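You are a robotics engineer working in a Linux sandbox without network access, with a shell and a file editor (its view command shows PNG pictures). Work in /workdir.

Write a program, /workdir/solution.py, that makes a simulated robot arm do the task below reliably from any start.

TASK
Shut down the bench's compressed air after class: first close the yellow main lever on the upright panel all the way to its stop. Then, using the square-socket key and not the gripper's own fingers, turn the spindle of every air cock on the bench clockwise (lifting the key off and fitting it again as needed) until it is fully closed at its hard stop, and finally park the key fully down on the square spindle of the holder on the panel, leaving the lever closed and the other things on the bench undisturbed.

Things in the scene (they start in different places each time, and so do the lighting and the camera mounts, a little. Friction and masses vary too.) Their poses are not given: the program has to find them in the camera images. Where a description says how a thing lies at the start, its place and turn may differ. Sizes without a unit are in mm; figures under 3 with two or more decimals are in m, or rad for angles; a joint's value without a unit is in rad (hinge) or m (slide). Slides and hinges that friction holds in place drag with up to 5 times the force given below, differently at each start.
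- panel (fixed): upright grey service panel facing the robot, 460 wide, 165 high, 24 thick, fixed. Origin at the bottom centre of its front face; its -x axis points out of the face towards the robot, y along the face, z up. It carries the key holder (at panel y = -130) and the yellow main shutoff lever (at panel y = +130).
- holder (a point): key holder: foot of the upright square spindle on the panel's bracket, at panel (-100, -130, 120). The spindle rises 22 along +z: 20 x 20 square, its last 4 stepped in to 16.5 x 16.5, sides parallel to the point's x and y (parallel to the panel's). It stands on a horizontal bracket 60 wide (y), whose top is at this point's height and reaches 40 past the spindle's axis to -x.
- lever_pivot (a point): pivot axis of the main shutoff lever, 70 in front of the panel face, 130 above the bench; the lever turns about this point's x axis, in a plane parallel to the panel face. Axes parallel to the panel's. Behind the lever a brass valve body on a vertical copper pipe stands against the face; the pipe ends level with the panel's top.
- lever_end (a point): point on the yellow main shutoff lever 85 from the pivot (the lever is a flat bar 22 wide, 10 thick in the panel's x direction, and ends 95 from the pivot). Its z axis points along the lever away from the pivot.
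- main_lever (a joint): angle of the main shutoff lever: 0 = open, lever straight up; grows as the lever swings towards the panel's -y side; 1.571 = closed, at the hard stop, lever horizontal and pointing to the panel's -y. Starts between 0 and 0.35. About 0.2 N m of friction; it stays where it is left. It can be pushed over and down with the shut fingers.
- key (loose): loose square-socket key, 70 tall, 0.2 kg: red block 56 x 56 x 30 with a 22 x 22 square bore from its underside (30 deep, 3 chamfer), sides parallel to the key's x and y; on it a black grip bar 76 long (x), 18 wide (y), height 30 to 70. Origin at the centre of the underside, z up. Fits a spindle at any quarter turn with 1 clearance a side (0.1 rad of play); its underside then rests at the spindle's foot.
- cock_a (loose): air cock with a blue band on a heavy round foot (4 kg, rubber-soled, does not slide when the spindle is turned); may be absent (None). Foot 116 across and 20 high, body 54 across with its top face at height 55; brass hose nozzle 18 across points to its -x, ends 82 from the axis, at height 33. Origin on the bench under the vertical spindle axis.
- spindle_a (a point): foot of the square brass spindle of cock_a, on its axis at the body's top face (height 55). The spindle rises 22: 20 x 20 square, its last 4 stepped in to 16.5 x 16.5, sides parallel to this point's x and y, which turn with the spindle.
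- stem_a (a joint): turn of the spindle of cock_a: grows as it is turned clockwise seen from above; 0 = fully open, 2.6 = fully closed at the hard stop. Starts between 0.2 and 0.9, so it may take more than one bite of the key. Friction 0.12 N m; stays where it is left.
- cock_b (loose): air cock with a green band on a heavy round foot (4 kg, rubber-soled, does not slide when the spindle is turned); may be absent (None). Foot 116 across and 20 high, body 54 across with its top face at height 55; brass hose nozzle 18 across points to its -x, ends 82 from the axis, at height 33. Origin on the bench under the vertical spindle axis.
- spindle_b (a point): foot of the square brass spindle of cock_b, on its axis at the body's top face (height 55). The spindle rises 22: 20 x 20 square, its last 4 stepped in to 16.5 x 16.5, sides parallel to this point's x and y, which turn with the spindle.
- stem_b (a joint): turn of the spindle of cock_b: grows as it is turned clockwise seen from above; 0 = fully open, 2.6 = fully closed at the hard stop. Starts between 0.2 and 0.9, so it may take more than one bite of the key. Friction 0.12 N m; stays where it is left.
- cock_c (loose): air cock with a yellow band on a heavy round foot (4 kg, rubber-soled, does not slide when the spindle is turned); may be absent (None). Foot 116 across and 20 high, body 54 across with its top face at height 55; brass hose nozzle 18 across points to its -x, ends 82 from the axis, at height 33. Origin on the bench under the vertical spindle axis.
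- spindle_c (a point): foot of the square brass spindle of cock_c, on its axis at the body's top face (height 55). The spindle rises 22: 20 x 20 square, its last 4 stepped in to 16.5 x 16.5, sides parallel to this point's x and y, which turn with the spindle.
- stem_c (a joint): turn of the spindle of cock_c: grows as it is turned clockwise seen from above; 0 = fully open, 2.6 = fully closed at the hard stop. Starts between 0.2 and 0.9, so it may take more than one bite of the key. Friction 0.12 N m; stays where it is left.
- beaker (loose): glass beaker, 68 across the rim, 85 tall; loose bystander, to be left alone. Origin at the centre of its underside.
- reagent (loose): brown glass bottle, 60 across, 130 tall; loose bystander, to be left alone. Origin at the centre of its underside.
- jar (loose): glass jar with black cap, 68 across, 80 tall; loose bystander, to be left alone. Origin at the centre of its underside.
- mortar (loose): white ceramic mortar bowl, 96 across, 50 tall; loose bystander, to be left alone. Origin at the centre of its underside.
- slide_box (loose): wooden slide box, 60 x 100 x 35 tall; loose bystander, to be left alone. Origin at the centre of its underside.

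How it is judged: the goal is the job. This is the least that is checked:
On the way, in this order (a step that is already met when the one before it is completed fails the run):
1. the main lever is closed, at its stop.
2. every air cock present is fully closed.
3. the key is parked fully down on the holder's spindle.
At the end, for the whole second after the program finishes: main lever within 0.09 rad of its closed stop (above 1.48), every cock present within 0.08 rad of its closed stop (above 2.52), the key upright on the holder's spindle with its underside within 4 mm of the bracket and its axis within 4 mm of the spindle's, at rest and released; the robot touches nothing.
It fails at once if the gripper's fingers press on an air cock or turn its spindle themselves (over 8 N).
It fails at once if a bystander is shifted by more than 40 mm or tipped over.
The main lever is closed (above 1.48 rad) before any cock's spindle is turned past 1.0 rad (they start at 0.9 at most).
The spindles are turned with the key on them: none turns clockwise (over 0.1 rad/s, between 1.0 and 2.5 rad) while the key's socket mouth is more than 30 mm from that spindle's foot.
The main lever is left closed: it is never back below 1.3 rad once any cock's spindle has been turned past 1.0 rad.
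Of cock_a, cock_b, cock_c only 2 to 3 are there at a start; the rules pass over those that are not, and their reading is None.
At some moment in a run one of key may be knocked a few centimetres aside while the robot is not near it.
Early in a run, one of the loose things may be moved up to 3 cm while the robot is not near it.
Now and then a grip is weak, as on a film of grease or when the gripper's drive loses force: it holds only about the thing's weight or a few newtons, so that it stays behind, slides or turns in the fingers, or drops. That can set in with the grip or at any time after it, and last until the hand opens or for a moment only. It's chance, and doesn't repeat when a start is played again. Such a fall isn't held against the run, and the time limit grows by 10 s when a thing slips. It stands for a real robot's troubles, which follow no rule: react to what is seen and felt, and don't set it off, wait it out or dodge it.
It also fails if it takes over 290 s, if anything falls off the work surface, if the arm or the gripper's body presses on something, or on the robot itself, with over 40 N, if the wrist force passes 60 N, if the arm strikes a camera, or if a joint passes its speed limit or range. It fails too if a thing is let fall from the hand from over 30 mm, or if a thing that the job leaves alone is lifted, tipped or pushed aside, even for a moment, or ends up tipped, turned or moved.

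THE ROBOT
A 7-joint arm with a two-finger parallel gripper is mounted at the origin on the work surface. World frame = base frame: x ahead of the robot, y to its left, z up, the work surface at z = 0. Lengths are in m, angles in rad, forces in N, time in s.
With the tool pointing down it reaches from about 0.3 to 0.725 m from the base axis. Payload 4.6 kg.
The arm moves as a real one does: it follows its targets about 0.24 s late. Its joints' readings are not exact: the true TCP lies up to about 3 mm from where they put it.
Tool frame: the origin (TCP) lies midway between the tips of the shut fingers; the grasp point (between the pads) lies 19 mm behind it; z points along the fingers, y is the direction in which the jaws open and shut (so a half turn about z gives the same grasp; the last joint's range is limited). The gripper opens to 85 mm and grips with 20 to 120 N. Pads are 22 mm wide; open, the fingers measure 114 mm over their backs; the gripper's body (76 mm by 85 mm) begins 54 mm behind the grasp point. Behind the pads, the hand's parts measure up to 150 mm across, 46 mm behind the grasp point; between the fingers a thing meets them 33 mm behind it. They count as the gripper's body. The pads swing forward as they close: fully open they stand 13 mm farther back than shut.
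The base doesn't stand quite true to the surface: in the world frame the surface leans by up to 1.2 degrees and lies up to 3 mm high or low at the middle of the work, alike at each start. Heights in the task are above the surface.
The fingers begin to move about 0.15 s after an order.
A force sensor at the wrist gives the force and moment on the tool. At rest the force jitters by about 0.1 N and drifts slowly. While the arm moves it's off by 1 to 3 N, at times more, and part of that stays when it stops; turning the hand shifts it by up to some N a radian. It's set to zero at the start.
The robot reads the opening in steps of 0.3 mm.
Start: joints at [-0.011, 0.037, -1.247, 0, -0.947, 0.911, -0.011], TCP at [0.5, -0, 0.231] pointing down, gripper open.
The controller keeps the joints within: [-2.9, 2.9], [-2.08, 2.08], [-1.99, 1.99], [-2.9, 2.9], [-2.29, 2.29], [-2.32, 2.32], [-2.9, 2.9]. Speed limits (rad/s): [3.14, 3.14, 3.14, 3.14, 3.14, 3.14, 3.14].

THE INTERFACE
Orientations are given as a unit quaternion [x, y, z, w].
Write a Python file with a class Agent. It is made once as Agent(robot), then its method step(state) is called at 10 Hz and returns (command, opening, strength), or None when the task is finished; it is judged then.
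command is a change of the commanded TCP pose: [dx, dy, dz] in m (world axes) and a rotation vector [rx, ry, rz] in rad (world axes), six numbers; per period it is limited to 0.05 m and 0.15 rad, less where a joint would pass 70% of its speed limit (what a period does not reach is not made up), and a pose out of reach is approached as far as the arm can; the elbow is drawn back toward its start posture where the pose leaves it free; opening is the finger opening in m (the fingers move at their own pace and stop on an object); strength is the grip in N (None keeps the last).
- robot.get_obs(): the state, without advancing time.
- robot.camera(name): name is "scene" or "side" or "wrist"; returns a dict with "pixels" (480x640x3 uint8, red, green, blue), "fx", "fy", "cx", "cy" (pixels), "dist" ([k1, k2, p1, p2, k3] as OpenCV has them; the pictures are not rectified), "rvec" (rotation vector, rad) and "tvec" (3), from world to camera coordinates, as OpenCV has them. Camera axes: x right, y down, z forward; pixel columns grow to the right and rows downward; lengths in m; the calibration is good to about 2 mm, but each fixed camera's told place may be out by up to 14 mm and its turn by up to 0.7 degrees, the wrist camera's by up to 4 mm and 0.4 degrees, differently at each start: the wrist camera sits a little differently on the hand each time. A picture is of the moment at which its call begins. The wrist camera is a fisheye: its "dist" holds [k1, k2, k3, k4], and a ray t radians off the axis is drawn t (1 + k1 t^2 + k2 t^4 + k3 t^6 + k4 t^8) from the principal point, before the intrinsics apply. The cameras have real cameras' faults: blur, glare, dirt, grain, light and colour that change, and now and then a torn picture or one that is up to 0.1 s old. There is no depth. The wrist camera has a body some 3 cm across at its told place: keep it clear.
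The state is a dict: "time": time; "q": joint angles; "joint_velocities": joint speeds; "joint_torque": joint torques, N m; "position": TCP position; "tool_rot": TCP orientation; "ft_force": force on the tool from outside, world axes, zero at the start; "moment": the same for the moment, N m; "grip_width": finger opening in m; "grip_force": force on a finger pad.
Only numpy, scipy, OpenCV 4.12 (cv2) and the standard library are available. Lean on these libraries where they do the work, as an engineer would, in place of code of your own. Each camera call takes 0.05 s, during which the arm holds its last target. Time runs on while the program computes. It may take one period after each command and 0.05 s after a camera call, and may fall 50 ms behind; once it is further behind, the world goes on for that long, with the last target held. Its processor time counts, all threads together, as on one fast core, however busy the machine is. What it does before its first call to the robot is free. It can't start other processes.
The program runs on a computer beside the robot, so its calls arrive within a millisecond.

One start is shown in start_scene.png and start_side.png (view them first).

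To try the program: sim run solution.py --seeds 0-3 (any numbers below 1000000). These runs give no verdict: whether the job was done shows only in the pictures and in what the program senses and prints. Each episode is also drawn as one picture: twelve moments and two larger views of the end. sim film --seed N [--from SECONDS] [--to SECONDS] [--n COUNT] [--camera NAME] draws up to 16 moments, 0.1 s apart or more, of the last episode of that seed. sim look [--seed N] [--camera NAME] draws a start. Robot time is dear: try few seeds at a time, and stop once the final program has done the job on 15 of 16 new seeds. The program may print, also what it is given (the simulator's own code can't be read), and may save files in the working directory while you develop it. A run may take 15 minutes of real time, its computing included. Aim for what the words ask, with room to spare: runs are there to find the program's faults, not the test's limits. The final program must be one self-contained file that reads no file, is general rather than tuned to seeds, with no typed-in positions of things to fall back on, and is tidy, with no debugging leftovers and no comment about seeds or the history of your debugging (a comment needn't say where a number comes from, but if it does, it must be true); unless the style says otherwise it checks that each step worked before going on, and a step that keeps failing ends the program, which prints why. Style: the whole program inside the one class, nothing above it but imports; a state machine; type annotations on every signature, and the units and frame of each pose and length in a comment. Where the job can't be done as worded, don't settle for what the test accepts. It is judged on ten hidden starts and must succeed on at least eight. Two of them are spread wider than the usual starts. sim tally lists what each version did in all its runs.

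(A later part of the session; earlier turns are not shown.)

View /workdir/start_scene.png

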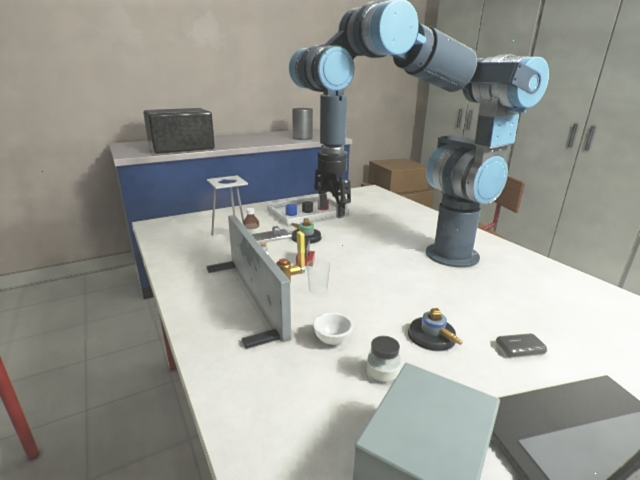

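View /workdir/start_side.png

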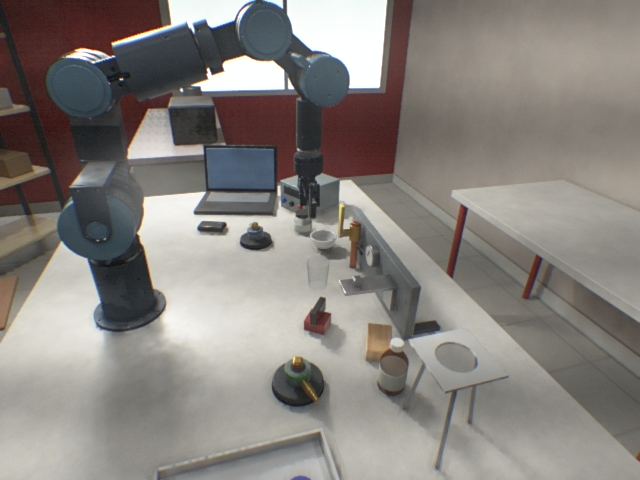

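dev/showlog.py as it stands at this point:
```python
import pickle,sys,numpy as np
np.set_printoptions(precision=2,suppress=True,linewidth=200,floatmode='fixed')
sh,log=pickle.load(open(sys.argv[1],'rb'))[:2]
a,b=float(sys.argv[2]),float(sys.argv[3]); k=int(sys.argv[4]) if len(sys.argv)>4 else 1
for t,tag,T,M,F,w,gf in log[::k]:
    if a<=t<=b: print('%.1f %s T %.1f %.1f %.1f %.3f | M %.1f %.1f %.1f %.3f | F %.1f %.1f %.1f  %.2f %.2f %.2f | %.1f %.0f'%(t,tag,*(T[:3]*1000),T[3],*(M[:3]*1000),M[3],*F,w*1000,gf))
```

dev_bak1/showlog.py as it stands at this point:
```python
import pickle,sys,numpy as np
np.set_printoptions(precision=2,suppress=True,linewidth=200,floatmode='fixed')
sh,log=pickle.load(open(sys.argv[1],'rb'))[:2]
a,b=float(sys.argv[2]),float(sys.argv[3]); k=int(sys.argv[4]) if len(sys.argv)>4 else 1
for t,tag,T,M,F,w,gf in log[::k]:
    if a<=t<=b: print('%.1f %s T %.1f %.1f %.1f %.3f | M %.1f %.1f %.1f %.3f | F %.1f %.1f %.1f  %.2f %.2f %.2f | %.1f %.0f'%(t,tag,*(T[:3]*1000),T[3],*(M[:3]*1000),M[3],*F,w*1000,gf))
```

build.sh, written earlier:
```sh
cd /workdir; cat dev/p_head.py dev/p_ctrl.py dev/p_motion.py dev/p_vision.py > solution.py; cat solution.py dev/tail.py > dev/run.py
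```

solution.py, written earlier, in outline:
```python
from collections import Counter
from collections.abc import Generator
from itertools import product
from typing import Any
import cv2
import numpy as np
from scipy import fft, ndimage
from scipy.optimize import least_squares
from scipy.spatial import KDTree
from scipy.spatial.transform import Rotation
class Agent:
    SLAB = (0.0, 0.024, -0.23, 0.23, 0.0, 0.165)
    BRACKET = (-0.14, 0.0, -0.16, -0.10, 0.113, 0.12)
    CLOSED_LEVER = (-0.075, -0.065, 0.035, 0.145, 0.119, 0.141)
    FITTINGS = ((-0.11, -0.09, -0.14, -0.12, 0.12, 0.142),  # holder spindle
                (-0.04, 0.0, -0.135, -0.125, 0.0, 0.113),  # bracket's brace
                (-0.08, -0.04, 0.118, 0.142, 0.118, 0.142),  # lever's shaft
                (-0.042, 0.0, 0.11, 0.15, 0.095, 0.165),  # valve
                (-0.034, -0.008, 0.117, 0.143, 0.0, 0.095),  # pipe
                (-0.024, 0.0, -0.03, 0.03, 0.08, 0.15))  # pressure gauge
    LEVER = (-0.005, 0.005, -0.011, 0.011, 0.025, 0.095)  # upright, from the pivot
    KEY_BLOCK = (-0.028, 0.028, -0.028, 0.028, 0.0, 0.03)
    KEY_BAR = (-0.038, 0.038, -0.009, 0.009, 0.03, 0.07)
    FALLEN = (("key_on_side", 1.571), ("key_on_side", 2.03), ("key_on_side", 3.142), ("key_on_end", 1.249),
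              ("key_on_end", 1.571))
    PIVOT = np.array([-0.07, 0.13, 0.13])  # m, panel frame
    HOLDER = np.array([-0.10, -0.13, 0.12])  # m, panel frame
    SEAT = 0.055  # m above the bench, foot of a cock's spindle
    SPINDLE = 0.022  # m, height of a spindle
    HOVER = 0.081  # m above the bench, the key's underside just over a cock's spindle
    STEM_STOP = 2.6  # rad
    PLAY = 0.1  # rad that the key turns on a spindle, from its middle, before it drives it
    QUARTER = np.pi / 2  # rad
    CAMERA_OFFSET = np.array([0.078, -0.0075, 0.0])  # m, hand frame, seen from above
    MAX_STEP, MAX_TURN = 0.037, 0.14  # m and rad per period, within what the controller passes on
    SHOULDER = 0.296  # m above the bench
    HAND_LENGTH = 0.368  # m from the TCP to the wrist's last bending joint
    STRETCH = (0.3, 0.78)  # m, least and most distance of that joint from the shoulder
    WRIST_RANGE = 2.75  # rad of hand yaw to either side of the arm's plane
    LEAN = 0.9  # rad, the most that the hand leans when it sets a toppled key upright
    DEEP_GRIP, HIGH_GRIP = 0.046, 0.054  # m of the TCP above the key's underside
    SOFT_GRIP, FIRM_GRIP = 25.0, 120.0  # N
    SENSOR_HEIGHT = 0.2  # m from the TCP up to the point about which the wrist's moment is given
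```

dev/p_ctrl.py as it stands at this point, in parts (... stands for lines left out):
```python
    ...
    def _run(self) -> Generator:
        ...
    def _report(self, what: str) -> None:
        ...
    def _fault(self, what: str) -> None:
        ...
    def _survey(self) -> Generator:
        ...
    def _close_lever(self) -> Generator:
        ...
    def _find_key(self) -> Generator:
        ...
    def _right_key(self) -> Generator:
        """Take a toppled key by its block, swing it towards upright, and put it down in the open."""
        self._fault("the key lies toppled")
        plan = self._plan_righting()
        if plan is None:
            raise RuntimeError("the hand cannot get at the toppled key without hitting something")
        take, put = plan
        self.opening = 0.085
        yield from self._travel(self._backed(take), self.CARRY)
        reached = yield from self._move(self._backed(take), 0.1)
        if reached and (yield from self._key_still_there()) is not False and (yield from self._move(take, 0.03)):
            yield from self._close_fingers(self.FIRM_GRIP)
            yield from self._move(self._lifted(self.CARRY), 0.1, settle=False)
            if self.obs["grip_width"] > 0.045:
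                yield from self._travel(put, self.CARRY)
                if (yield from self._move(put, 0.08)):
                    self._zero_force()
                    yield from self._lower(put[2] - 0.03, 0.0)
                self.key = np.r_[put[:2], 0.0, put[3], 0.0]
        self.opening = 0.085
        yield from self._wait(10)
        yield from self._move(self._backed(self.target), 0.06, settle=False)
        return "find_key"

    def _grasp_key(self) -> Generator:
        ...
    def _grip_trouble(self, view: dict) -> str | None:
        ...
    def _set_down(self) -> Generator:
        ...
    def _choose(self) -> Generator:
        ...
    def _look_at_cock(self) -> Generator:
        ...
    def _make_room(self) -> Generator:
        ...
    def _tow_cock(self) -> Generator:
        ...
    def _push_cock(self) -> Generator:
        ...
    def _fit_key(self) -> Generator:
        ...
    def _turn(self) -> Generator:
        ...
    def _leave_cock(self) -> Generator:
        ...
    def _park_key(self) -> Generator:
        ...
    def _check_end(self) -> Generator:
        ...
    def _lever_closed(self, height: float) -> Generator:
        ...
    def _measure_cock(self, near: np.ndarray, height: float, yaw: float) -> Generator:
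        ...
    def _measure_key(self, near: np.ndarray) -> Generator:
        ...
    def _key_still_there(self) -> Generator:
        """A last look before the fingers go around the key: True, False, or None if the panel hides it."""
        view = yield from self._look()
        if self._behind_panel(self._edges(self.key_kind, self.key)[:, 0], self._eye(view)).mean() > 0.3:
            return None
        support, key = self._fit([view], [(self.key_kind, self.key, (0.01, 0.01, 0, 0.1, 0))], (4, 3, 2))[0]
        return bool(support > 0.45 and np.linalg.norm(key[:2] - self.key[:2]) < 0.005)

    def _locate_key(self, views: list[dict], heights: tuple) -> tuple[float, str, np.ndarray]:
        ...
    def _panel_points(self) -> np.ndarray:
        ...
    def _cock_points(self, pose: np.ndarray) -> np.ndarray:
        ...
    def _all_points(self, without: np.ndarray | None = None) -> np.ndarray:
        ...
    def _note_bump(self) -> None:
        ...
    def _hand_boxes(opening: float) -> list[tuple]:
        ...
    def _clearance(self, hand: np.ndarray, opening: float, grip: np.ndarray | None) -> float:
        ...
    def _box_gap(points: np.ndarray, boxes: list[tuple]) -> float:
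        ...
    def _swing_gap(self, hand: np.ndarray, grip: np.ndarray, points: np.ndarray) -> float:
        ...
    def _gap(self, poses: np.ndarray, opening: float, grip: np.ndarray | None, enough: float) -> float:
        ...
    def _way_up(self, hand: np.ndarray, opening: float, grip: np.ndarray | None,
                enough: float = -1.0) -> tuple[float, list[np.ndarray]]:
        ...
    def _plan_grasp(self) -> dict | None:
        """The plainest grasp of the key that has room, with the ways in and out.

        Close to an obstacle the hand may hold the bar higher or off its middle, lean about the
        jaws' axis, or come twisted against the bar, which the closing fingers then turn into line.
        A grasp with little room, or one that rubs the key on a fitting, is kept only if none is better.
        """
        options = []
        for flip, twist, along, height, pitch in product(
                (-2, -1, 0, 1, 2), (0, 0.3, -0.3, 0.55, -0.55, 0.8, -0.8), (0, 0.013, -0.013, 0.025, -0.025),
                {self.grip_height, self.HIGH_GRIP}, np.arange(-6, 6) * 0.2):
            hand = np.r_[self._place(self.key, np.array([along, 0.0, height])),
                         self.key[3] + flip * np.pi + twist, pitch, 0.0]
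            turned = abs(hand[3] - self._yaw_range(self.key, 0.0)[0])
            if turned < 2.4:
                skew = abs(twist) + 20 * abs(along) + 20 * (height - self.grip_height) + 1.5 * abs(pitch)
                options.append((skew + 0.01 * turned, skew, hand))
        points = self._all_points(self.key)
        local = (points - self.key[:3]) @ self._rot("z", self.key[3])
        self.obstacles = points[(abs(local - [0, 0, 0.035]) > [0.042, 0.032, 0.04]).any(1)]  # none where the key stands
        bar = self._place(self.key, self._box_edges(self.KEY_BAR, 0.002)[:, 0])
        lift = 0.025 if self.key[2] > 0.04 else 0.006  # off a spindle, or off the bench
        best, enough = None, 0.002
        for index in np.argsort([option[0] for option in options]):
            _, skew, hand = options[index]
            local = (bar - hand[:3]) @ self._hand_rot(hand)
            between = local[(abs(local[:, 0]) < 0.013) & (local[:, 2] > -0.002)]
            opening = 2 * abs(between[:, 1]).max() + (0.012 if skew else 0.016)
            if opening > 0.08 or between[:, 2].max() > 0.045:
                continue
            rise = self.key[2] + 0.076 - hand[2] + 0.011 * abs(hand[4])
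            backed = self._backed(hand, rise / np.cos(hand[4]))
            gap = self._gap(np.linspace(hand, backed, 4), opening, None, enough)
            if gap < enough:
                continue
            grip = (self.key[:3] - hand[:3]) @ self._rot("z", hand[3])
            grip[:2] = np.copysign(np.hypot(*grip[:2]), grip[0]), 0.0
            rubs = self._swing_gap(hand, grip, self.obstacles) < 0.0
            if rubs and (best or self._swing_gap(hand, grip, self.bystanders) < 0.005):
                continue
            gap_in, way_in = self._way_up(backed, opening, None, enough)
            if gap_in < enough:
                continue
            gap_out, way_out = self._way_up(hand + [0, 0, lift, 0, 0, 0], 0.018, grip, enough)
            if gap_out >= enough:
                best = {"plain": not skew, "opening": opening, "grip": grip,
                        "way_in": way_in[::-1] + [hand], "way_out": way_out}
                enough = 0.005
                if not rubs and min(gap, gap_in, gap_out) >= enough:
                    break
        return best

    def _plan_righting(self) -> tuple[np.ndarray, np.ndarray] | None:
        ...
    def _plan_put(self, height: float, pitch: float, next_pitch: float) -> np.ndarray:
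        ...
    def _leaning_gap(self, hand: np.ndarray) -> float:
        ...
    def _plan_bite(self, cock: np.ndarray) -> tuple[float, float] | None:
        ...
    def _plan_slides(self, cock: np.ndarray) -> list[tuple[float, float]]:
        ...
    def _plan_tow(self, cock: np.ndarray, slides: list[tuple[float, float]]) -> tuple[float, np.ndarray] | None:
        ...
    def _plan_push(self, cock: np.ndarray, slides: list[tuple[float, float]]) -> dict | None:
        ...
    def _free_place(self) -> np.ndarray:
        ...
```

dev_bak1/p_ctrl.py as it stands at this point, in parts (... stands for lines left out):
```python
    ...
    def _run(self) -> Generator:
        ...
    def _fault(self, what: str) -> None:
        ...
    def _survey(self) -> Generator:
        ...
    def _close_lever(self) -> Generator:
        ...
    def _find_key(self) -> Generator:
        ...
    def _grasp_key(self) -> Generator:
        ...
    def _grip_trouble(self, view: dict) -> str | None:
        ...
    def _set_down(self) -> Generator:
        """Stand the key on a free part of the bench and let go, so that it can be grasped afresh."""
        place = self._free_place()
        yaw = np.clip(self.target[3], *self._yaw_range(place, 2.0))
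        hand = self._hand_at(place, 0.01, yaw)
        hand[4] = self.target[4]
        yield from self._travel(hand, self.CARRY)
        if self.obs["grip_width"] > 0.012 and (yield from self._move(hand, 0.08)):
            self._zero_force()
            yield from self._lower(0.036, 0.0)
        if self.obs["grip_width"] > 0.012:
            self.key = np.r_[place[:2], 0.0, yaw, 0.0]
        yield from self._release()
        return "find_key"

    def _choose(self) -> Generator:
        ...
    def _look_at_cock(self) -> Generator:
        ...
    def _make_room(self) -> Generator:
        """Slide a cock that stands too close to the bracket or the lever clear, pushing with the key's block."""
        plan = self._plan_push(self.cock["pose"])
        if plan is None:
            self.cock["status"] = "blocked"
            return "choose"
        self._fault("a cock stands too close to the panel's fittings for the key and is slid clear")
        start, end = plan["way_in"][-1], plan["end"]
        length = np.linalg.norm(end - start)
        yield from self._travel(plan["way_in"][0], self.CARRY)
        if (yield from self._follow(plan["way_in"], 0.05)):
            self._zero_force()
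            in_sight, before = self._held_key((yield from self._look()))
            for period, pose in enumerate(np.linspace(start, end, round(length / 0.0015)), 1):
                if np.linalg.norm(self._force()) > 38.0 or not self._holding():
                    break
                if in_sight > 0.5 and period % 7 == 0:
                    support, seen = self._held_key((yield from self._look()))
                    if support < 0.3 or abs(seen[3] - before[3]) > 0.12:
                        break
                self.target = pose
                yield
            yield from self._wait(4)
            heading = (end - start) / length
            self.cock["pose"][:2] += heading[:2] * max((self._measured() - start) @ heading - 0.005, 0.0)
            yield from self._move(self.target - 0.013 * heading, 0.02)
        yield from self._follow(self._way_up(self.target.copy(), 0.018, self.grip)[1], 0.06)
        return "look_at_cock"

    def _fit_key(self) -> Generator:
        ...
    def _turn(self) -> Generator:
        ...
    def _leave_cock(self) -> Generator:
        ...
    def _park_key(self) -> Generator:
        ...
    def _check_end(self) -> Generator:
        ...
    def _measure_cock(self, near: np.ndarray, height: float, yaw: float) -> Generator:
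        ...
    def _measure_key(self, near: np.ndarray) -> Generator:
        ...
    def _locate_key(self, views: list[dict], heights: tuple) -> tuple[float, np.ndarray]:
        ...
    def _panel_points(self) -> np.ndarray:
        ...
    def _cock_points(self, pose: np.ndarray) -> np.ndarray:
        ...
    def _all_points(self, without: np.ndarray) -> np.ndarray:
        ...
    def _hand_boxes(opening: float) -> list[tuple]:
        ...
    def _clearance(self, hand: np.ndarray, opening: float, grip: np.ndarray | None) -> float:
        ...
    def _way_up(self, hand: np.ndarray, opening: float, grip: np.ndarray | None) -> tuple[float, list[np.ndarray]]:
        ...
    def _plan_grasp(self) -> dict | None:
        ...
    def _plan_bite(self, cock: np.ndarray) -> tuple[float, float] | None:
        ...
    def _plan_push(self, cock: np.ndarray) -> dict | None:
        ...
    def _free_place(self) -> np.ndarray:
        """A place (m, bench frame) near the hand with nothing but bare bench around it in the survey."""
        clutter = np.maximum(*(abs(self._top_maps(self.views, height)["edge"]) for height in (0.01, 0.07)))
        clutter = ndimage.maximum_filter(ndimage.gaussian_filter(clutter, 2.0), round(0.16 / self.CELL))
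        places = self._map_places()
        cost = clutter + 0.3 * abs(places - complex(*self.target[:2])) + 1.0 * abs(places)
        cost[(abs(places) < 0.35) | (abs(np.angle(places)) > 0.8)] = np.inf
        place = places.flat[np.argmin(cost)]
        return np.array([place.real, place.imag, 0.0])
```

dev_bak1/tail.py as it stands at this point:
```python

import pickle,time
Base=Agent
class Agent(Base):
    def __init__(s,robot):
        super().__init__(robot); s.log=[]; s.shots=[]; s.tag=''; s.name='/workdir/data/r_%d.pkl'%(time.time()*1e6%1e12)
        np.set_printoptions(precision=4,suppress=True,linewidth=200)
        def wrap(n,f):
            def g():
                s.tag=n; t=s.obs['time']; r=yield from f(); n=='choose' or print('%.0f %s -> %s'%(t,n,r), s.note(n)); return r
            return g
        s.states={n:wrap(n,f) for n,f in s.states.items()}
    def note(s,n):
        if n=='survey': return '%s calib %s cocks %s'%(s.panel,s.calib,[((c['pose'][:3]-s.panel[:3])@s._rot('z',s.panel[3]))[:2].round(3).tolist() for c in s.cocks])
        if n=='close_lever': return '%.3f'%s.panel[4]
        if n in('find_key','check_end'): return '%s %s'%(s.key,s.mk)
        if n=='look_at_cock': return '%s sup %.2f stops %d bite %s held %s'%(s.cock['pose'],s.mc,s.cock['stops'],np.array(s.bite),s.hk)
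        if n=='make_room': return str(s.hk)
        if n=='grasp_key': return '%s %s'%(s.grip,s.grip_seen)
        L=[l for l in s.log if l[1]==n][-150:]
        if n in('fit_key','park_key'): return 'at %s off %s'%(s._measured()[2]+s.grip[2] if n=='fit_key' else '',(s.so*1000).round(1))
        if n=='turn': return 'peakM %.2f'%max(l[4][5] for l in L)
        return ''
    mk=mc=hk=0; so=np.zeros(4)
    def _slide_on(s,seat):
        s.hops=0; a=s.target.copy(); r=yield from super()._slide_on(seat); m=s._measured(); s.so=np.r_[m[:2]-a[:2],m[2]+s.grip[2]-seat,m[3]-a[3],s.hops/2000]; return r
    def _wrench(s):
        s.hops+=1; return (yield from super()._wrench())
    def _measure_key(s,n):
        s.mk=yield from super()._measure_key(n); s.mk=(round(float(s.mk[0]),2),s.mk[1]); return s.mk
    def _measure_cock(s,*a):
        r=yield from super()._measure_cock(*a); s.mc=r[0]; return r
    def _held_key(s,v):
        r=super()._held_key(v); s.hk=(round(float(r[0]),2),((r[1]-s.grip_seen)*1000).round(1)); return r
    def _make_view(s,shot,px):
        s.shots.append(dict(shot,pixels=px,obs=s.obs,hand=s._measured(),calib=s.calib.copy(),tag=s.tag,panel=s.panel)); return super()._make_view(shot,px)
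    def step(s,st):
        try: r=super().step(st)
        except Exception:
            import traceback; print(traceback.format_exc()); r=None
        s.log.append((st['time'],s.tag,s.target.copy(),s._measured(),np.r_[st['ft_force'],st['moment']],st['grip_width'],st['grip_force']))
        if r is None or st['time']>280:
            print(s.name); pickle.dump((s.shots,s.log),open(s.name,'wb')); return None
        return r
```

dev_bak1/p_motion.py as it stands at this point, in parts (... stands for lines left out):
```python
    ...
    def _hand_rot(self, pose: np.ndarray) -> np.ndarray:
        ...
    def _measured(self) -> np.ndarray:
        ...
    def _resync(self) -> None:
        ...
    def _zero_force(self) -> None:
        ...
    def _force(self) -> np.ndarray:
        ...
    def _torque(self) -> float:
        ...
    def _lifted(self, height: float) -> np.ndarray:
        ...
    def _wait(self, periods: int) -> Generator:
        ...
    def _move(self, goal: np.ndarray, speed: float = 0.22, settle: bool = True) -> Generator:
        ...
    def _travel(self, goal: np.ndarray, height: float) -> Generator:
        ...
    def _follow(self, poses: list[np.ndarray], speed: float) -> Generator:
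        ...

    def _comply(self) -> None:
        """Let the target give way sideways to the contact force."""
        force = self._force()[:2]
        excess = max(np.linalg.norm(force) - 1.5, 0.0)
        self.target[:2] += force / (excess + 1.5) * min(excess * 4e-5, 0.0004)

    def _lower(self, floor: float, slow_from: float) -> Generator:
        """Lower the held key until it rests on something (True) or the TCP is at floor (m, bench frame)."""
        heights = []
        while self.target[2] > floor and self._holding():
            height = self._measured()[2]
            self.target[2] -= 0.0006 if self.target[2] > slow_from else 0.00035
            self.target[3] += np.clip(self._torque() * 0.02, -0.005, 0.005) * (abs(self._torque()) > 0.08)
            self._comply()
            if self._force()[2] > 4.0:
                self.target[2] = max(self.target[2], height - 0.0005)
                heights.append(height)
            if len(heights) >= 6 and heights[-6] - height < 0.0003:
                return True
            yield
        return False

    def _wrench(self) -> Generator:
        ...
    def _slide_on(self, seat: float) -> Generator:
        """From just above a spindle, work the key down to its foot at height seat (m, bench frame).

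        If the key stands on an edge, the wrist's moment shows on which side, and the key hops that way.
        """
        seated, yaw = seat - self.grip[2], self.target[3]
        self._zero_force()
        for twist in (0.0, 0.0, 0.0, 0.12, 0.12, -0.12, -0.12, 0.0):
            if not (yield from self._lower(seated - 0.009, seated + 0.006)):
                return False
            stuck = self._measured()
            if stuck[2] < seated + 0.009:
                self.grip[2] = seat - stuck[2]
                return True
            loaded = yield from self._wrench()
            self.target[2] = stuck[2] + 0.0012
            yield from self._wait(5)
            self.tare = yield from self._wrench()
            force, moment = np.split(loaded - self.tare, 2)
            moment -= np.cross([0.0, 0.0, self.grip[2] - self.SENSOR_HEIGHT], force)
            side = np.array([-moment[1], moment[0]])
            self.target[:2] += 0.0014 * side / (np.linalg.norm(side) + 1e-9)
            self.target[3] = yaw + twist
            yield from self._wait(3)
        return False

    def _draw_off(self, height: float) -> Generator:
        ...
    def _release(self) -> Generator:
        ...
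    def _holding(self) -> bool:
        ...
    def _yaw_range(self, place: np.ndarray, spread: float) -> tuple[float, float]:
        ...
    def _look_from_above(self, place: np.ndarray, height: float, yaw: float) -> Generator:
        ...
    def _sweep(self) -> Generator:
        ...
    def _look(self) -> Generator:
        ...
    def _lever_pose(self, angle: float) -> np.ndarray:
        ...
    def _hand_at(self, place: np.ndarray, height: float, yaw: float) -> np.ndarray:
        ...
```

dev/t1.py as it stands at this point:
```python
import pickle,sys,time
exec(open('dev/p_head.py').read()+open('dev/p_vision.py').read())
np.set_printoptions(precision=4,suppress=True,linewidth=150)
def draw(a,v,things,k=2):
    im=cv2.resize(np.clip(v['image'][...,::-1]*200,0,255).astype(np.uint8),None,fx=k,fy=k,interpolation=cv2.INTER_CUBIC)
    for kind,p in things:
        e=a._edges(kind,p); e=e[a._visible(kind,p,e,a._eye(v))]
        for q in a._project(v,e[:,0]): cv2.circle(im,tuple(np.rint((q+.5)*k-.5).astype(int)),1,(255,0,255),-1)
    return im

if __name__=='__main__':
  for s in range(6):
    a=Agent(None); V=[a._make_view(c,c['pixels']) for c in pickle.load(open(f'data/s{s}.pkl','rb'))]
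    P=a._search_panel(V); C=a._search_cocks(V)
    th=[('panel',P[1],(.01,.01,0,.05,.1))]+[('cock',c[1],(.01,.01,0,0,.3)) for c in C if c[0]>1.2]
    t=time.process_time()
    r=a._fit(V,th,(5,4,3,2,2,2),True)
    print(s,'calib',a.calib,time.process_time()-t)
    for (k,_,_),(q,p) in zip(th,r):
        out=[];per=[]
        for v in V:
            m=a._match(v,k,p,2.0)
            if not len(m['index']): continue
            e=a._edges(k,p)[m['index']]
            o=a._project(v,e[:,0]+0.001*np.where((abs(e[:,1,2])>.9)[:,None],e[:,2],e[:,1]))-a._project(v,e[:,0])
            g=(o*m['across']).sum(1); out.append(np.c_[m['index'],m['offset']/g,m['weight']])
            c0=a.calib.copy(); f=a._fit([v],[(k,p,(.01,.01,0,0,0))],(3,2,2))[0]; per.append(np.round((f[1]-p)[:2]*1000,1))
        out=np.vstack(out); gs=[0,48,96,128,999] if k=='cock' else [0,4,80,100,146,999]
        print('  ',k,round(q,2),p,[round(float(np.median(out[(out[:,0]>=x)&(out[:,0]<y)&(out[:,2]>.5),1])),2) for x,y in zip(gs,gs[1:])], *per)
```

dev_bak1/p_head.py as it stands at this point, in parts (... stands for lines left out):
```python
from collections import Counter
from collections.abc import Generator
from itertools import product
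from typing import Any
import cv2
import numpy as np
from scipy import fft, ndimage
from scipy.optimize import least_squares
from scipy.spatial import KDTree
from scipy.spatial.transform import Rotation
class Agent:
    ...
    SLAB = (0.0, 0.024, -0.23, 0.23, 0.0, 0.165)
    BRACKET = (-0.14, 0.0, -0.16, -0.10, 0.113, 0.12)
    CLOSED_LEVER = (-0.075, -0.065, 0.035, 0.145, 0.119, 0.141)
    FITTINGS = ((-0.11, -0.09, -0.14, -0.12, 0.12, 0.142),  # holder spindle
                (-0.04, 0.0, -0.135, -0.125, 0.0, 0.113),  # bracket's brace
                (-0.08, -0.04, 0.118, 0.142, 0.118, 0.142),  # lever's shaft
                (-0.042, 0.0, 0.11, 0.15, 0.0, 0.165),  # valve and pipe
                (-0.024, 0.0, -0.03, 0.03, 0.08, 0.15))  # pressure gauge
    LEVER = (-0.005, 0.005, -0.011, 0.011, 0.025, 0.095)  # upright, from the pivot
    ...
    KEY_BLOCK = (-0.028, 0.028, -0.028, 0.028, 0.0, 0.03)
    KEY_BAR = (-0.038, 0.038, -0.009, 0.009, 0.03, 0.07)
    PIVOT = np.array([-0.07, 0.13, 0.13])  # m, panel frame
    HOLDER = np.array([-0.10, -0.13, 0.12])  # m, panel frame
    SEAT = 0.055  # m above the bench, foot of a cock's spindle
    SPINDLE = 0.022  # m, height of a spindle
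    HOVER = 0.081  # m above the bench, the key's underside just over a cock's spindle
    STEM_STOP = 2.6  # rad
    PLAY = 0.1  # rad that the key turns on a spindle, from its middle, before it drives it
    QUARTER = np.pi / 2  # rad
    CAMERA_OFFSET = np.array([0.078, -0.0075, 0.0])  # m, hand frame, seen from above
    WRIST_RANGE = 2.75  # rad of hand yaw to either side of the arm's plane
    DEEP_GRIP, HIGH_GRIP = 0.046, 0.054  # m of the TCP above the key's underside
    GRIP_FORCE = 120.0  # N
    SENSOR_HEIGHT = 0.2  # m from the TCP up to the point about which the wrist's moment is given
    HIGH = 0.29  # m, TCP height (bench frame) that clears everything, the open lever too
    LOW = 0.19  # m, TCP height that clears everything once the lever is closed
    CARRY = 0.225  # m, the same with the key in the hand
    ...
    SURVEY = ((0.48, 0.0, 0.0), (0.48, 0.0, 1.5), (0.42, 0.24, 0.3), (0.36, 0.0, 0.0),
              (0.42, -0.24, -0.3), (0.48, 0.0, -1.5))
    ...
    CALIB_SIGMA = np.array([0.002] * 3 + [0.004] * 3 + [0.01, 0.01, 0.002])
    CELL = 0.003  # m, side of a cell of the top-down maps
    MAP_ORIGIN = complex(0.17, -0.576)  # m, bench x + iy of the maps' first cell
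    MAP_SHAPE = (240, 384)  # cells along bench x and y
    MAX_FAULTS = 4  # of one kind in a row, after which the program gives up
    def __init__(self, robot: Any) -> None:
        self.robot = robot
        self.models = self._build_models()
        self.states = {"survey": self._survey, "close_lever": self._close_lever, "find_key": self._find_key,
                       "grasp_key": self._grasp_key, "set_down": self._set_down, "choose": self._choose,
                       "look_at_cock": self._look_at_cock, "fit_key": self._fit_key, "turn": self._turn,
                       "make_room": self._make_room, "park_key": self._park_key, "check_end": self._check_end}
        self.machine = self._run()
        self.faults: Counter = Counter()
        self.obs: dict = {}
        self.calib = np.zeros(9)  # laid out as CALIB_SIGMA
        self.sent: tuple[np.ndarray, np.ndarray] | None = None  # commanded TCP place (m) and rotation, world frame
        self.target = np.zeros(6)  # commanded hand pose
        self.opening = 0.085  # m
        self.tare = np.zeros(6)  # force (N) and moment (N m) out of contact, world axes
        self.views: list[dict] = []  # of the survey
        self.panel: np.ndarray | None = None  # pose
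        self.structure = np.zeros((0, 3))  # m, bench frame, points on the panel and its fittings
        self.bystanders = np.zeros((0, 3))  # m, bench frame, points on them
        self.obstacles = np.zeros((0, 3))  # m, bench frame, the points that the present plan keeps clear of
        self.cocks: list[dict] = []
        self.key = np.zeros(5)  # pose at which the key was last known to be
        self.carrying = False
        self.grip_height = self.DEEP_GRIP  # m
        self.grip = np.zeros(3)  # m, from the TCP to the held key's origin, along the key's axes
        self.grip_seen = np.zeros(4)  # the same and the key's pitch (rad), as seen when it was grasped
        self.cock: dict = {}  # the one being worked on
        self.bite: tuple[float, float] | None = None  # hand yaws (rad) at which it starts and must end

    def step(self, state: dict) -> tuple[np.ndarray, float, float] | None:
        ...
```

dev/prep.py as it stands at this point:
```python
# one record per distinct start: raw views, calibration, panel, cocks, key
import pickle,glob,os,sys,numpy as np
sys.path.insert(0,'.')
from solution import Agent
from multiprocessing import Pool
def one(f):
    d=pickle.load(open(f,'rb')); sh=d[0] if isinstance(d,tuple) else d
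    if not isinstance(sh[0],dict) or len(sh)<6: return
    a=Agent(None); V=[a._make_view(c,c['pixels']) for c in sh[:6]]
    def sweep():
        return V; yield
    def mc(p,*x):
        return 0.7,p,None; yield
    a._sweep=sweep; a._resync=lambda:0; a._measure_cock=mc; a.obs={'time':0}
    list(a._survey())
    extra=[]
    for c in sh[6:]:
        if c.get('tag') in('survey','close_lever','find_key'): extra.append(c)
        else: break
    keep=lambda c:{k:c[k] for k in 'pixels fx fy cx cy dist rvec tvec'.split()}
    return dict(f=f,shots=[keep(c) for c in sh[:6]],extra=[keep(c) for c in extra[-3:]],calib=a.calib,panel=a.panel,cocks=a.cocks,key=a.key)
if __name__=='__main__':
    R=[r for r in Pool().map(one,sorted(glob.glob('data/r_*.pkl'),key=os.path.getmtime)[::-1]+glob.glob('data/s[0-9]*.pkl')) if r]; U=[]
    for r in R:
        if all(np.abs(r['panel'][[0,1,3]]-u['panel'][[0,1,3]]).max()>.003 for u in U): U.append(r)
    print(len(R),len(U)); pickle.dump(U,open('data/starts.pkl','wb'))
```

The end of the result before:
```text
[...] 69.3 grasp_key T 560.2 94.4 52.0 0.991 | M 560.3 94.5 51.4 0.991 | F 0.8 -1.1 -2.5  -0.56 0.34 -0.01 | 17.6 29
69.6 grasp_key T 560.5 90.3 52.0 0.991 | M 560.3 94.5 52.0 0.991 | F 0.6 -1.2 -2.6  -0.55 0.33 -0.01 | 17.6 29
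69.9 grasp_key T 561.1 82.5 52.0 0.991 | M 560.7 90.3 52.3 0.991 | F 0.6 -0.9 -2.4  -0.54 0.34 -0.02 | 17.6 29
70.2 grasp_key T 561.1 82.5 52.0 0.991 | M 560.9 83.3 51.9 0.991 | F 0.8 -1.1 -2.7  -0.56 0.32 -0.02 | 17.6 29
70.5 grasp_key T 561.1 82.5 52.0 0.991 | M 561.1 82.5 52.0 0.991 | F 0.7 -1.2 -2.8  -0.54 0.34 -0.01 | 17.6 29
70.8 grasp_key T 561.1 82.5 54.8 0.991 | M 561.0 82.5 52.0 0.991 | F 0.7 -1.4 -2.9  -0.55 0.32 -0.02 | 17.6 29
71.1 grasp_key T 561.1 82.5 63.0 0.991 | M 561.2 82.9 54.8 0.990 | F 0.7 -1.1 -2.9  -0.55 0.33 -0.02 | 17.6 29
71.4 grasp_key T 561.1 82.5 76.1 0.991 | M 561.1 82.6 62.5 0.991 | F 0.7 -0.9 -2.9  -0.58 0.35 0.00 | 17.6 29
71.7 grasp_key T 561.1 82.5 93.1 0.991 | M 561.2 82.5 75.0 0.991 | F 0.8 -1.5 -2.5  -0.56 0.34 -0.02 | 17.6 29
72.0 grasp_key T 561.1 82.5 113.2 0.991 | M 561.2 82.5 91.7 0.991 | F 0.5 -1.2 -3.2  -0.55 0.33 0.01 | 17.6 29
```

```bash
cd /workdir && python3 - <<'E'
def sub(f,a,b,n=1):
    s=open(f).read(); assert s.count(a)>=1,(f,a); open(f,'w').write(s.replace(a,b) if n==0 else s.replace(a,b,n))
c='dev/p_ctrl.py'
sub(c,'''            rubs = self._swing_gap(hand, grip, self.obstacles) < 0.0
            if rubs and (best or self._swing_gap(hand, grip, self.bystanders) < 0.005):
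                continue
''','''            rubs = self._swing_gap(hand, grip, self.obstacles) < 0.0
            if (rubs and best) or self._swing_gap(hand, grip, loose) < least_swing:
                continue
''')
sub(c,'''        best, enough = None, 0.002
''','''        loose = np.concatenate([self.bystanders, self.felt])
        standing = self._box_gap((loose - self.key[:3]) @ self._rot("z", self.key[3]), [self.KEY_BLOCK, self.KEY_BAR])
        best, enough, least_swing = None, 0.002, min(0.004, standing - 0.001)
''')
sub(c,'yield from self._lower(0.036, 0.0)','yield from self._lower(0.036, hand[2] - 0.005)')
sub(c,'yield from self._lower(put[2] - 0.03, 0.0)','yield from self._lower(put[2] - 0.03, put[2] - 0.005)')
sub(c,'''        cost[(abs(places) < 0.35)''','''        known = KDTree(self.obstacles[:, :2]).query(np.dstack([places.real, places.imag]), distance_upper_bound=0.1)[0]
        cost += 30.0 * np.maximum(0.1 - known, 0.0)
        cost[(abs(places) < 0.35)''')
sub(c,'with nothing but bare bench around it in the survey."""','that is clear of the obstacles and bare in the survey."""')
sub('dev/tail.py',"if r is None or st['time']>280:","if np.linalg.norm(st['ft_force'])>42 and not s.big: s.big=1; print('BIG',st['time'],s.name); pickle.dump((s.shots,s.log),open(s.name,'wb'))\n        if r is None or st['time']>280:")
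sub('dev/tail.py',"mk=mc=hk=0","big=mk=mc=hk=0")
E
sh dev/build.sh;  awk 'length>120{print FILENAME":"FNR": "$0}' dev/p_*.py; grep -n "def _lower" -A18 dev/p_motion.py; export OMP_NUM_THREADS=1 OPENBLAS_NUM_THREADS=1; python3 - <<'E'
import pickle,sys,time,numpy as np
sys.path.insert(0,'.')
from solution import Agent
np.set_printoptions(precision=3,suppress=True,linewidth=200)
A=Agent(None); A.__dict__.update(pickle.load(open('data/state_222908210748.pkl','rb'))); A.bystanders=A._search_bystanders(A.views); A.bump=np.array([0.57,0.1303,0.079]); A._note_bump(); t=time.time(); print(A._plan_grasp(),time.time()-t); t=time.time(); print(A._plan_put(.056,0,0),time.time()-t)
E
cat dev/run.py dev/stoptail.py > dev/stop.py; sim run dev/stop.py --seeds 217 | cut -c1-220 | tee out.txt; sim tally | tail -2
```

```text
115:    def _lower(self, floor: float, slow_from: float) -> Generator:
116-        """Lower the held key until it rests on something (True) or the TCP is at floor (m, bench frame)."""
117-        heights = []
118-        while self.target[2] > floor and not self._empty():
119-            height = self._measured()[2]
120-            self.target[2] -= 0.0006 if self.target[2] > slow_from else 0.00035
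121-            self.target[3] += np.clip(self._torque() * 0.02, -0.005, 0.005) * (abs(self._torque()) > 0.08)
122-            self._comply()
123-            if self._force()[2] > 4.0:
124-                self.target[2] = max(self.target[2], height - 0.0005)
125-                heights.append(height)
126-            if len(heights) >= 6 and heights[-6] - height < 0.0003:
127-                return True
128-            yield
129-        return False
130-
131-    def _wrench(self) -> Generator:
132-        """Force (N) and moment (N m) in world axes, averaged over three periods."""
133-        total = np.zeros(6)
{'plain': False, 'opening': np.float64(0.07486977251984331), 'grip': array([-0.025,  0.   , -0.054]), 'way_in': [array([ 0.544,  0.089,  0.225,  1.243, -0.8  ,  0.   ]), array([ 0.544,  0.089,  0.085,  1.243, -0.8  ,  0.   ]), array([ 0.544,  0.089,  0.085,  1.243, -0.8  ,  0.   ]), array([ 0.555,  0.119,  0.054,  1.243, -0.8  ,  0.   ])], 'way_out': [array([ 0.555,  0.119,  0.06 ,  1.243, -0.8  ,  0.   ]), array([ 0.543,  0.118,  0.06 ,  1.243, -0.8  ,  0.   ]), array([ 0.543,  0.118,  0.225,  1.243, -0.8  ,  0.   ])]} 1.7222366333007812
[ 0.344  0.066  0.056 -0.81   0.     0.   ] 0.3966832160949707
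seed 217: ran (128.21 s, 3.81 s of it while the program computed)
  peaks (forces smoothed over 0.04 s; joint_speed as a share of its limit): {'wrist_N': 33.32, 'joint_speed': 0.49}
  printed:
    0 survey -> close_lever [ 0.6651 -0.0728  0.      0.0062  0.1175] calib [ 0.0034  0.0005 -0.001  -0.0043 -0.0046  0.0042 -0.0028  0.006   0.0011] cocks [[-0.133, 0.054], [-0.11, 0.299]]
    29 s: lever closed: stop felt, seen at 1.53 rad; 2 cocks to close
    14 close_lever -> find_key 1.535
    29 find_key -> grasp_key [0.5297 0.421  0.     2.8638 0.    ] (0.86, 'key', array([0.5297, 0.421 , 0.    , 2.8638, 0.    ]))
    bump None
    40 s: the key has moved
    34 grasp_key -> find_key [0. 0. 0.] [0. 0. 0. 0.]
    40 find_key -> grasp_key [0.5372 0.4924 0.     2.864  0.    ] (0.71, 'key', array([0.5372, 0.4924, 0.    , 2.864 , 0.    ]))
    bump [0.563  0.5347 0.1167]
    53 s: the way to the key was not free
    47 grasp_key -> find_key [0. 0. 0.] [0. 0. 0. 0.]
    53 find_key -> grasp_key [0.537  0.4924 0.     2.8617 0.    ] (0.72, 'key', array([0.537 , 0.4924, 0.    , 2.8617, 0.    ]))
    skew {'plain': False, 'opening': np.float64(0.048735411073310364), 'grip': array([ 0.   ,  0.   , -0.054]), 'way_in': [array([0.537 , 0.4924, 0.225 , 0.2701, 0.    , 0.    ]), array([0.537 , 0.4924, 0.076 , 0.2701, 0
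    bump None
    72 s: the key has moved
    62 grasp_key -> find_key [0. 0. 0.] [0. 0. 0. 0.]
    72 find_key -> grasp_key [0.537  0.4926 0.     2.8629 0.    ] (0.77, 'key', array([0.537 , 0.4926, 0.    , 2.8629, 0.    ]))
    skew {'plain': False, 'opening': np.float64(0.04873541107331039), 'grip': array([ 0.   ,  0.   , -0.054]), 'way_in': [array([0.537 , 0.4926, 0.225 , 0.2713, 0.    , 0.    ]), array([0.537 , 0.4926, 0.076 , 0.2713, 0.
    bump None
    90 s: the key has moved
    80 grasp_key -> find_key [0. 0. 0.] [0. 0. 0. 0.]
    90 find_key -> grasp_key [0.537  0.4924 0.     2.8641 0.    ] (0.75, 'key', array([0.537 , 0.4924, 0.    , 2.8641, 0.    ]))
    skew {'plain': False, 'opening': np.float64(0.04873541107331038), 'grip': array([ 0.   ,  0.   , -0.054]), 'way_in': [array([0.537 , 0.4924, 0.225 , 0.2725, 0.    , 0.    ]), array([0.537 , 0.4924, 0.076 , 0.2725, 0.
    bump None
    109 s: the key has moved
    99 grasp_key -> find_key [0. 0. 0.] [0. 0. 0. 0.]
    109 find_key -> grasp_key [0.537  0.4926 0.     2.8636 0.    ] (0.7, 'key', array([0.537 , 0.4926, 0.    , 2.8636, 0.    ]))
    skew {'plain': False, 'opening': np.float64(0.04873541107331046), 'grip': array([ 0.   ,  0.   , -0.054]), 'way_in': [array([0.537 , 0.4926, 0.225 , 0.272 , 0.    , 0.    ]), array([0.537 , 0.4926, 0.076 , 0.272 , 0.
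    bump None
    127 s: the key has moved
    127 s: gave up in state grasp_key: the key has moved, 5 times
    /workdir/data/r_223729699532.pkl
seed 217 drawn, picture: /workdir/pics/film_91_217.png
1 run
version 23, dev/stop.py: 1 runs, on seeds 217; peak wrist force 33 N, highest fall 0 mm, largest shift of a thing to be left alone 0 mm
The program as it stands hasn't run.
```

```bash
cd /workdir && python3 - <<'E'
import pickle,glob,os,numpy as np,itertools
rows=[]
for f in sorted(glob.glob('data/r_*.pkl'),key=os.path.getmtime)[-45:]:
    log=pickle.load(open(f,'rb'))[1]
    for tag,g in itertools.groupby(log,lambda l:l[1]):
        g=list(g)
        if tag in('fit_key','set_down','park_key','right_key'):
            F=np.array([np.linalg.norm(l[4][:3]) for l in g]); i=F.argmax(); rows.append((tag,np.linalg.norm(g[i][3][:2]),F[i],g[i][3][2],(g[i][3][2]-g[i][2][2]),f[-10:],g[i][0]))
for t in('fit_key','set_down','park_key','right_key'):
    print(t,' '.join('r%.2f:%.0fN@%.0f'%(r[1],r[2],r[3]*1e3) for r in sorted(rows) if r[0]==t))
E
python3 dev/showlog.py data/r_223481927457.pkl 54.6 56.6 1
```

```text
fit_key r0.42:14N@110 r0.42:9N@110 r0.43:15N@103 r0.43:13N@100 r0.43:16N@102 r0.44:16N@111 r0.44:12N@101 r0.44:10N@112 r0.44:11N@112 r0.45:15N@106 r0.45:11N@101 r0.45:10N@105 r0.45:13N@105 r0.46:13N@97 r0.46:15N@97 r0.46:16N@97 r0.46:11N@97 r0.46:9N@97 r0.46:9N@97 r0.46:10N@97 r0.47:10N@99 r0.47:9N@101 r0.47:9N@103 r0.47:10N@102 r0.48:11N@110 r0.48:11N@110 r0.48:12N@109 r0.48:12N@102 r0.48:15N@97 r0.49:14N@104 r0.49:7N@108 r0.49:10N@103 r0.49:12N@103 r0.50:10N@100 r0.50:12N@110 r0.50:8N@110 r0.51:15N@111 r0.51:12N@112 r0.51:15N@112 r0.52:12N@103 r0.52:16N@102 r0.52:10N@102 r0.53:8N@110 r0.53:11N@110 r0.54:10N@110 r0.54:14N@108 r0.54:15N@108 r0.54:9N@109 r0.54:4N@105 r0.55:13N@111 r0.55:12N@110 r0.55:14N@125 r0.55:11N@125 r0.55:12N@120 r0.57:17N@107 r0.58:13N@111 r0.58:11N@112 r0.58:11N@113 r0.58:12N@108 r0.58:12N@104 r0.58:16N@108 r0.59:14N@114 r0.59:7N@112 r0.59:9N@111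 r0.60:9N@110 r0.61:9N@104 r0.61:11N@101 r0.62:9N@99 r0.63:10N@100 r0.68:13N@111 r0.68:17N@111
set_down r0.33:31N@45 r0.33:31N@45 r0.33:22N@54 r0.33:22N@53 r0.33:30N@51 r0.33:31N@49 r0.33:23N@51 r0.35:8N@61 r0.35:21N@45 r0.35:37N@45 r0.35:24N@59 r0.35:30N@55 r0.35:29N@55 r0.35:37N@45 r0.35:30N@49 r0.35:25N@43 r0.35:32N@44 r0.35:33N@39 r0.35:23N@53 r0.35:40N@51 r0.35:20N@55 r0.53:31N@83
park_key r0.49:14N@178 r0.49:13N@176 r0.53:13N@168 r0.53:12N@169 r0.54:14N@174 r0.54:14N@174 r0.56:10N@167 r0.56:10N@170 r0.56:3N@225 r0.58:9N@177 r0.58:11N@194 r0.58:11N@178 r0.60:14N@176 r0.60:9N@179 r0.60:8N@177 r0.61:11N@169 r0.61:14N@172 r0.61:13N@168 r0.61:10N@175 r0.62:12N@175 r0.62:11N@168 r0.64:12N@168 r0.64:10N@186
right_key r0.28:31N@28 r0.29:5N@28 r0.35:26N@28 r0.35:44N@28 r0.35:24N@28 r0.41:0N@190
54.6 set_down T 347.0 54.0 56.2 -1.346 | M 347.0 54.0 58.2 -1.346 | F 0.6 0.4 -2.1  -0.01 -0.03 0.03 | 17.3 25
54.7 set_down T 347.0 54.0 55.6 -1.346 | M 347.0 54.0 57.6 -1.346 | F 0.7 0.6 -1.8  0.02 -0.03 0.05 | 17.3 25
54.8 set_down T 347.0 54.0 55.0 -1.346 | M 347.0 54.0 57.0 -1.346 | F 0.8 0.3 -2.1  0.00 -0.02 0.01 | 17.3 25
54.9 set_down T 347.0 54.0 54.4 -1.346 | M 347.0 54.0 56.4 -1.346 | F 0.5 0.3 -2.0  -0.01 -0.03 0.02 | 17.3 25
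55.0 set_down T 347.0 54.0 53.8 -1.346 | M 347.0 54.0 55.8 -1.346 | F 0.4 0.1 -1.9  -0.01 -0.02 0.03 | 17.3 25
55.1 set_down T 347.0 54.0 53.2 -1.346 | M 347.0 54.0 55.2 -1.346 | F 0.6 0.4 -2.1  -0.02 -0.03 0.03 | 17.3 25
55.2 set_down T 347.0 54.0 52.6 -1.346 | M 347.0 54.0 54.6 -1.346 | F 0.6 0.6 -2.3  0.02 -0.03 0.05 | 17.3 25
55.3 set_down T 347.0 54.0 52.0 -1.346 | M 347.0 54.0 54.0 -1.346 | F 0.4 0.4 -2.1  -0.01 -0.02 0.02 | 17.3 25
55.4 set_down T 347.0 54.0 51.4 -1.346 | M 347.0 54.0 53.4 -1.346 | F 0.3 0.4 -2.1  0.01 -0.03 0.02 | 17.3 25
55.5 set_down T 347.0 54.0 50.8 -1.346 | M 347.0 54.0 52.8 -1.346 | F 0.1 0.6 -1.9  0.02 -0.00 0.01 | 17.3 25
55.6 set_down T 347.0 54.0 50.2 -1.346 | M 347.0 54.0 52.2 -1.346 | F 0.4 0.4 -2.0  0.00 -0.01 0.02 | 17.3 25
55.7 set_down T 347.0 54.0 49.6 -1.346 | M 347.0 54.0 51.6 -1.346 | F 0.2 0.0 -2.1  0.00 -0.03 0.01 | 17.3 25
55.8 set_down T 347.0 54.0 49.0 -1.346 | M 347.0 54.0 51.0 -1.346 | F 0.2 0.5 -2.1  0.02 -0.01 0.02 | 17.3 25
55.9 set_down T 346.9 54.0 50.3 -1.346 | M 347.1 54.0 50.8 -1.346 | F -4.1 -0.9 28.6  -0.21 0.74 0.02 | 17.6 29
56.0 set_down T 346.6 53.9 50.3 -1.346 | M 347.1 54.0 50.8 -1.346 | F -7.3 -1.1 39.2  -0.29 1.38 0.00 | 17.6 30
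56.1 set_down T 346.4 53.9 50.3 -1.346 | M 347.1 54.0 50.8 -1.346 | F -6.2 -0.9 33.5  -0.24 1.17 0.02 | 17.6 29
56.2 set_down T 346.3 53.9 50.3 -1.346 | M 347.1 54.0 50.8 -1.346 | F -4.2 -0.7 29.6  -0.18 0.81 0.03 | 17.6 29
56.3 set_down T 346.2 53.9 50.3 -1.346 | M 347.1 54.0 50.8 -1.346 | F -2.7 -0.6 28.8  -0.16 0.53 0.03 | 17.6 29
56.4 set_down T 346.2 53.9 50.3 -1.346 | M 347.0 54.0 50.8 -1.346 | F -1.5 -0.5 28.2  -0.12 0.36 0.03 | 17.6 29
56.5 set_down T 346.2 53.9 50.3 -1.346 | M 347.0 54.0 50.8 -1.346 | F -0.7 -0.4 24.7  -0.12 0.20 0.02 | 17.6 28
56.6 set_down T 346.2 53.9 50.3 -1.346 | M 346.7 54.0 50.5 -1.346 | F 0.7 0.6 0.1  0.02 -0.01 0.03 | 23.5 0
```

```bash
cd /workdir && python3 - <<'E'
def sub(f,a,b,n=1):
    s=open(f).read(); assert s.count(a)>=1,(f,a); open(f,'w').write(s.replace(a,b) if n==0 else s.replace(a,b,n))
c='dev/p_ctrl.py'; m='dev/p_motion.py'; h='dev/p_head.py'
sub(m,'''        """Lower the held key until it rests on something (True) or the TCP is at floor (m, bench frame)."""''','''        """Lower the held key until it rests on something (True) or the TCP is at floor (m, bench frame).

        Below slow_from (m, bench frame) it creeps, since the arm is stiff and follows its target late.
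        """''')
sub(m,'else 0.00035','else 0.00022')
sub(m,'seated + 0.006)','seated + 0.005)')
sub(c,'hand[2] - 0.005)','hand[2] - 0.002)'); sub(c,'put[2] - 0.005)','put[2] - 0.004)')
sub(c,'''True, False, or None if the panel hides it."""''','''True, False, or None if something hides it."""''')
sub(c,'''        return bool(support > 0.45 and np.linalg.norm(key[:2] - self.key[:2]) < 0.005)
''','''        if support > 0.45 and np.linalg.norm(key[:2] - self.key[:2]) < 0.005:
            return True
        missed_before = any(np.linalg.norm(place - self.key[:2]) < 0.004 for place in self.missed)
        self.missed.append(self.key[:2].copy())
        return None if missed_before else False
''')
sub(h,'''        self.carrying = False
''','''        self.missed: list[np.ndarray] = []  # m, bench frame, places at which a last look did not show the key
        self.carrying = False
''')
E
sh dev/build.sh;  awk 'length>120{print FILENAME":"FNR": "$0}' dev/p_*.py; cat dev/run.py - > dev/tow.py <<'E'

Logged=Agent
class Agent(Logged):
    def _plan_push(s,*a): return None
    def step(s,st):
        r=super().step(st)
        if r is not None and s.faults["a cock stands too close to the panel's fittings for the key and is slid clear"]: s.t=1
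        if r is not None and getattr(s,'t',0) and s.cock['status']=='closed': pickle.dump((s.shots,s.log),open(s.name,'wb')); print(s.name); return None
        return r
E
python3 -c "
import pickle
U=pickle.load(open('data/starts.pkl','rb'))
for i in(14,18,31): print(U[i]['f'],U[i]['panel'])"; cat dev/run.py dev/stoptail.py > dev/stop.py; sim run dev/stop.py --seeds 217,214 | cut -c1-220 | tee out.txt; sim tally | tail -2
```

```text
data/r_218923301366.pkl [0.68630407 0.04775597 0.         0.0343735  0.03184974]
data/r_218742747494.pkl [ 0.64454795 -0.06658302  0.         -0.01671784  0.15518407]
data/s57.pkl [ 0.62355513 -0.02907442  0.          0.026515    0.32929293]
seed 217: ran (110.35 s, 3.6 s of it while the program computed)
  peaks (forces smoothed over 0.04 s; joint_speed as a share of its limit): {'wrist_N': 38.82, 'joint_speed': 0.49}
  printed:
    0 survey -> close_lever [ 0.6651 -0.0728  0.      0.0062  0.1175] calib [ 0.0034  0.0005 -0.001  -0.0043 -0.0046  0.0042 -0.0028  0.006   0.0011] cocks [[-0.133, 0.054], [-0.11, 0.299]]
    29 s: lever closed: stop felt, seen at 1.54 rad; 2 cocks to close
    14 close_lever -> find_key 1.535
    29 find_key -> grasp_key [0.5297 0.421  0.     2.8636 0.    ] (0.86, 'key', array([0.5297, 0.421 , 0.    , 2.8636, 0.    ]))
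    bump None
    40 s: the key has moved
    34 grasp_key -> find_key [0. 0. 0.] [0. 0. 0. 0.]
    40 find_key -> grasp_key [0.5373 0.4925 0.     2.8667 0.    ] (0.73, 'key', array([0.5373, 0.4925, 0.    , 2.8667, 0.    ]))
    bump [0.5631 0.5316 0.1284]
    53 s: the way to the key was not free
    47 grasp_key -> find_key [0. 0. 0.] [0. 0. 0. 0.]
    53 find_key -> grasp_key [0.537  0.4925 0.     2.8608 0.    ] (0.75, 'key', array([0.537 , 0.4925, 0.    , 2.8608, 0.    ]))
    skew {'plain': False, 'opening': np.float64(0.030000000000000093), 'grip': array([ 0.025,  0.   , -0.046]), 'way_in': [array([ 0.5067,  0.5013,  0.225 , -0.2807, -0.2   ,  0.    ]), array([ 0.5067,  0.5013,  0.0782, 
    62 grasp_key -> set_down [ 0.025  0.    -0.046] [ 0.0284 -0.0002 -0.0547 -0.0155]
    77 set_down -> find_key 
    88 find_key -> grasp_key [ 0.3448 -0.0218  0.      1.4148  0.    ] (0.86, 'key', array([ 0.3448, -0.0218,  0.    ,  1.4148,  0.    ]))
    96 grasp_key -> choose [ 0.     0.    -0.046] [ 0.0004  0.0002 -0.0478 -0.0204]
    /workdir/data/r_223883879369.pkl
seed 214: ran (111.39 s, 5.04 s of it while the program computed)
  peaks (forces smoothed over 0.04 s; joint_speed as a share of its limit): {'wrist_N': 36.36, 'joint_speed': 0.49}
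  printed:
    0 survey -> close_lever [0.6933 0.0053 0.     0.069  0.014 ] calib [ 0.0028 -0.0015 -0.0008 -0.0033 -0.0014  0.008  -0.008  -0.0031  0.0003] cocks [[-0.281, -0.093], [-0.292, -0.327], [-0.212, 0.246]]
    31 s: lever closed: stop felt, seen at 1.52 rad; 3 cocks to close
    18 close_lever -> find_key 1.523
    31 find_key -> grasp_key [0.5602 0.0945 0.     1.7932 0.    ] (0.85, 'key', array([0.5602, 0.0945, 0.    , 1.7932, 0.    ]))
    skew {'plain': False, 'opening': np.float64(0.06095825088830428), 'grip': array([ 0.   ,  0.   , -0.046]), 'way_in': [array([ 0.5501,  0.105 ,  0.225 , -0.7984, -0.4   ,  0.    ]), array([ 0.5501,  0.105 ,  0.0804, -
    bump [0.5709 0.1321 0.0791]
    49 s: the way to the key was not free
    37 grasp_key -> find_key [0. 0. 0.] [0. 0. 0. 0.]
    49 find_key -> grasp_key [0.5603 0.0945 0.     1.7906 0.    ] (0.85, 'key', array([0.5603, 0.0945, 0.    , 1.7906, 0.    ]))
    skew {'plain': False, 'opening': np.float64(0.07486977251984336), 'grip': array([-0.025,  0.   , -0.054]), 'way_in': [array([ 0.5445,  0.0889,  0.225 ,  1.2406, -0.8   ,  0.    ]), array([ 0.5445,  0.0889,  0.0848,  
    56 grasp_key -> set_down [-0.025  0.    -0.054] [-0.0205  0.0009 -0.0549  0.0339]
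    76 set_down -> find_key 
    87 find_key -> grasp_key [0.3493 0.0497 0.     1.9552 0.    ] (0.87, 'key', array([0.3493, 0.0497, 0.    , 1.9552, 0.    ]))
    97 grasp_key -> choose [ 0.     0.    -0.046] [ 0.0004  0.0003 -0.0488  0.0075]
    /workdir/data/r_223883879127.pkl
seed 214 drawn, picture: /workdir/pics/film_93_214.png
seed 217 drawn, picture: /workdir/pics/film_93_217.png
2 run
version 24, dev/stop.py: 2 runs, on seeds 214,217; peak wrist force 39 N, highest fall 0 mm, largest shift of a thing to be left alone 6 mm
The program as it stands hasn't run.
```

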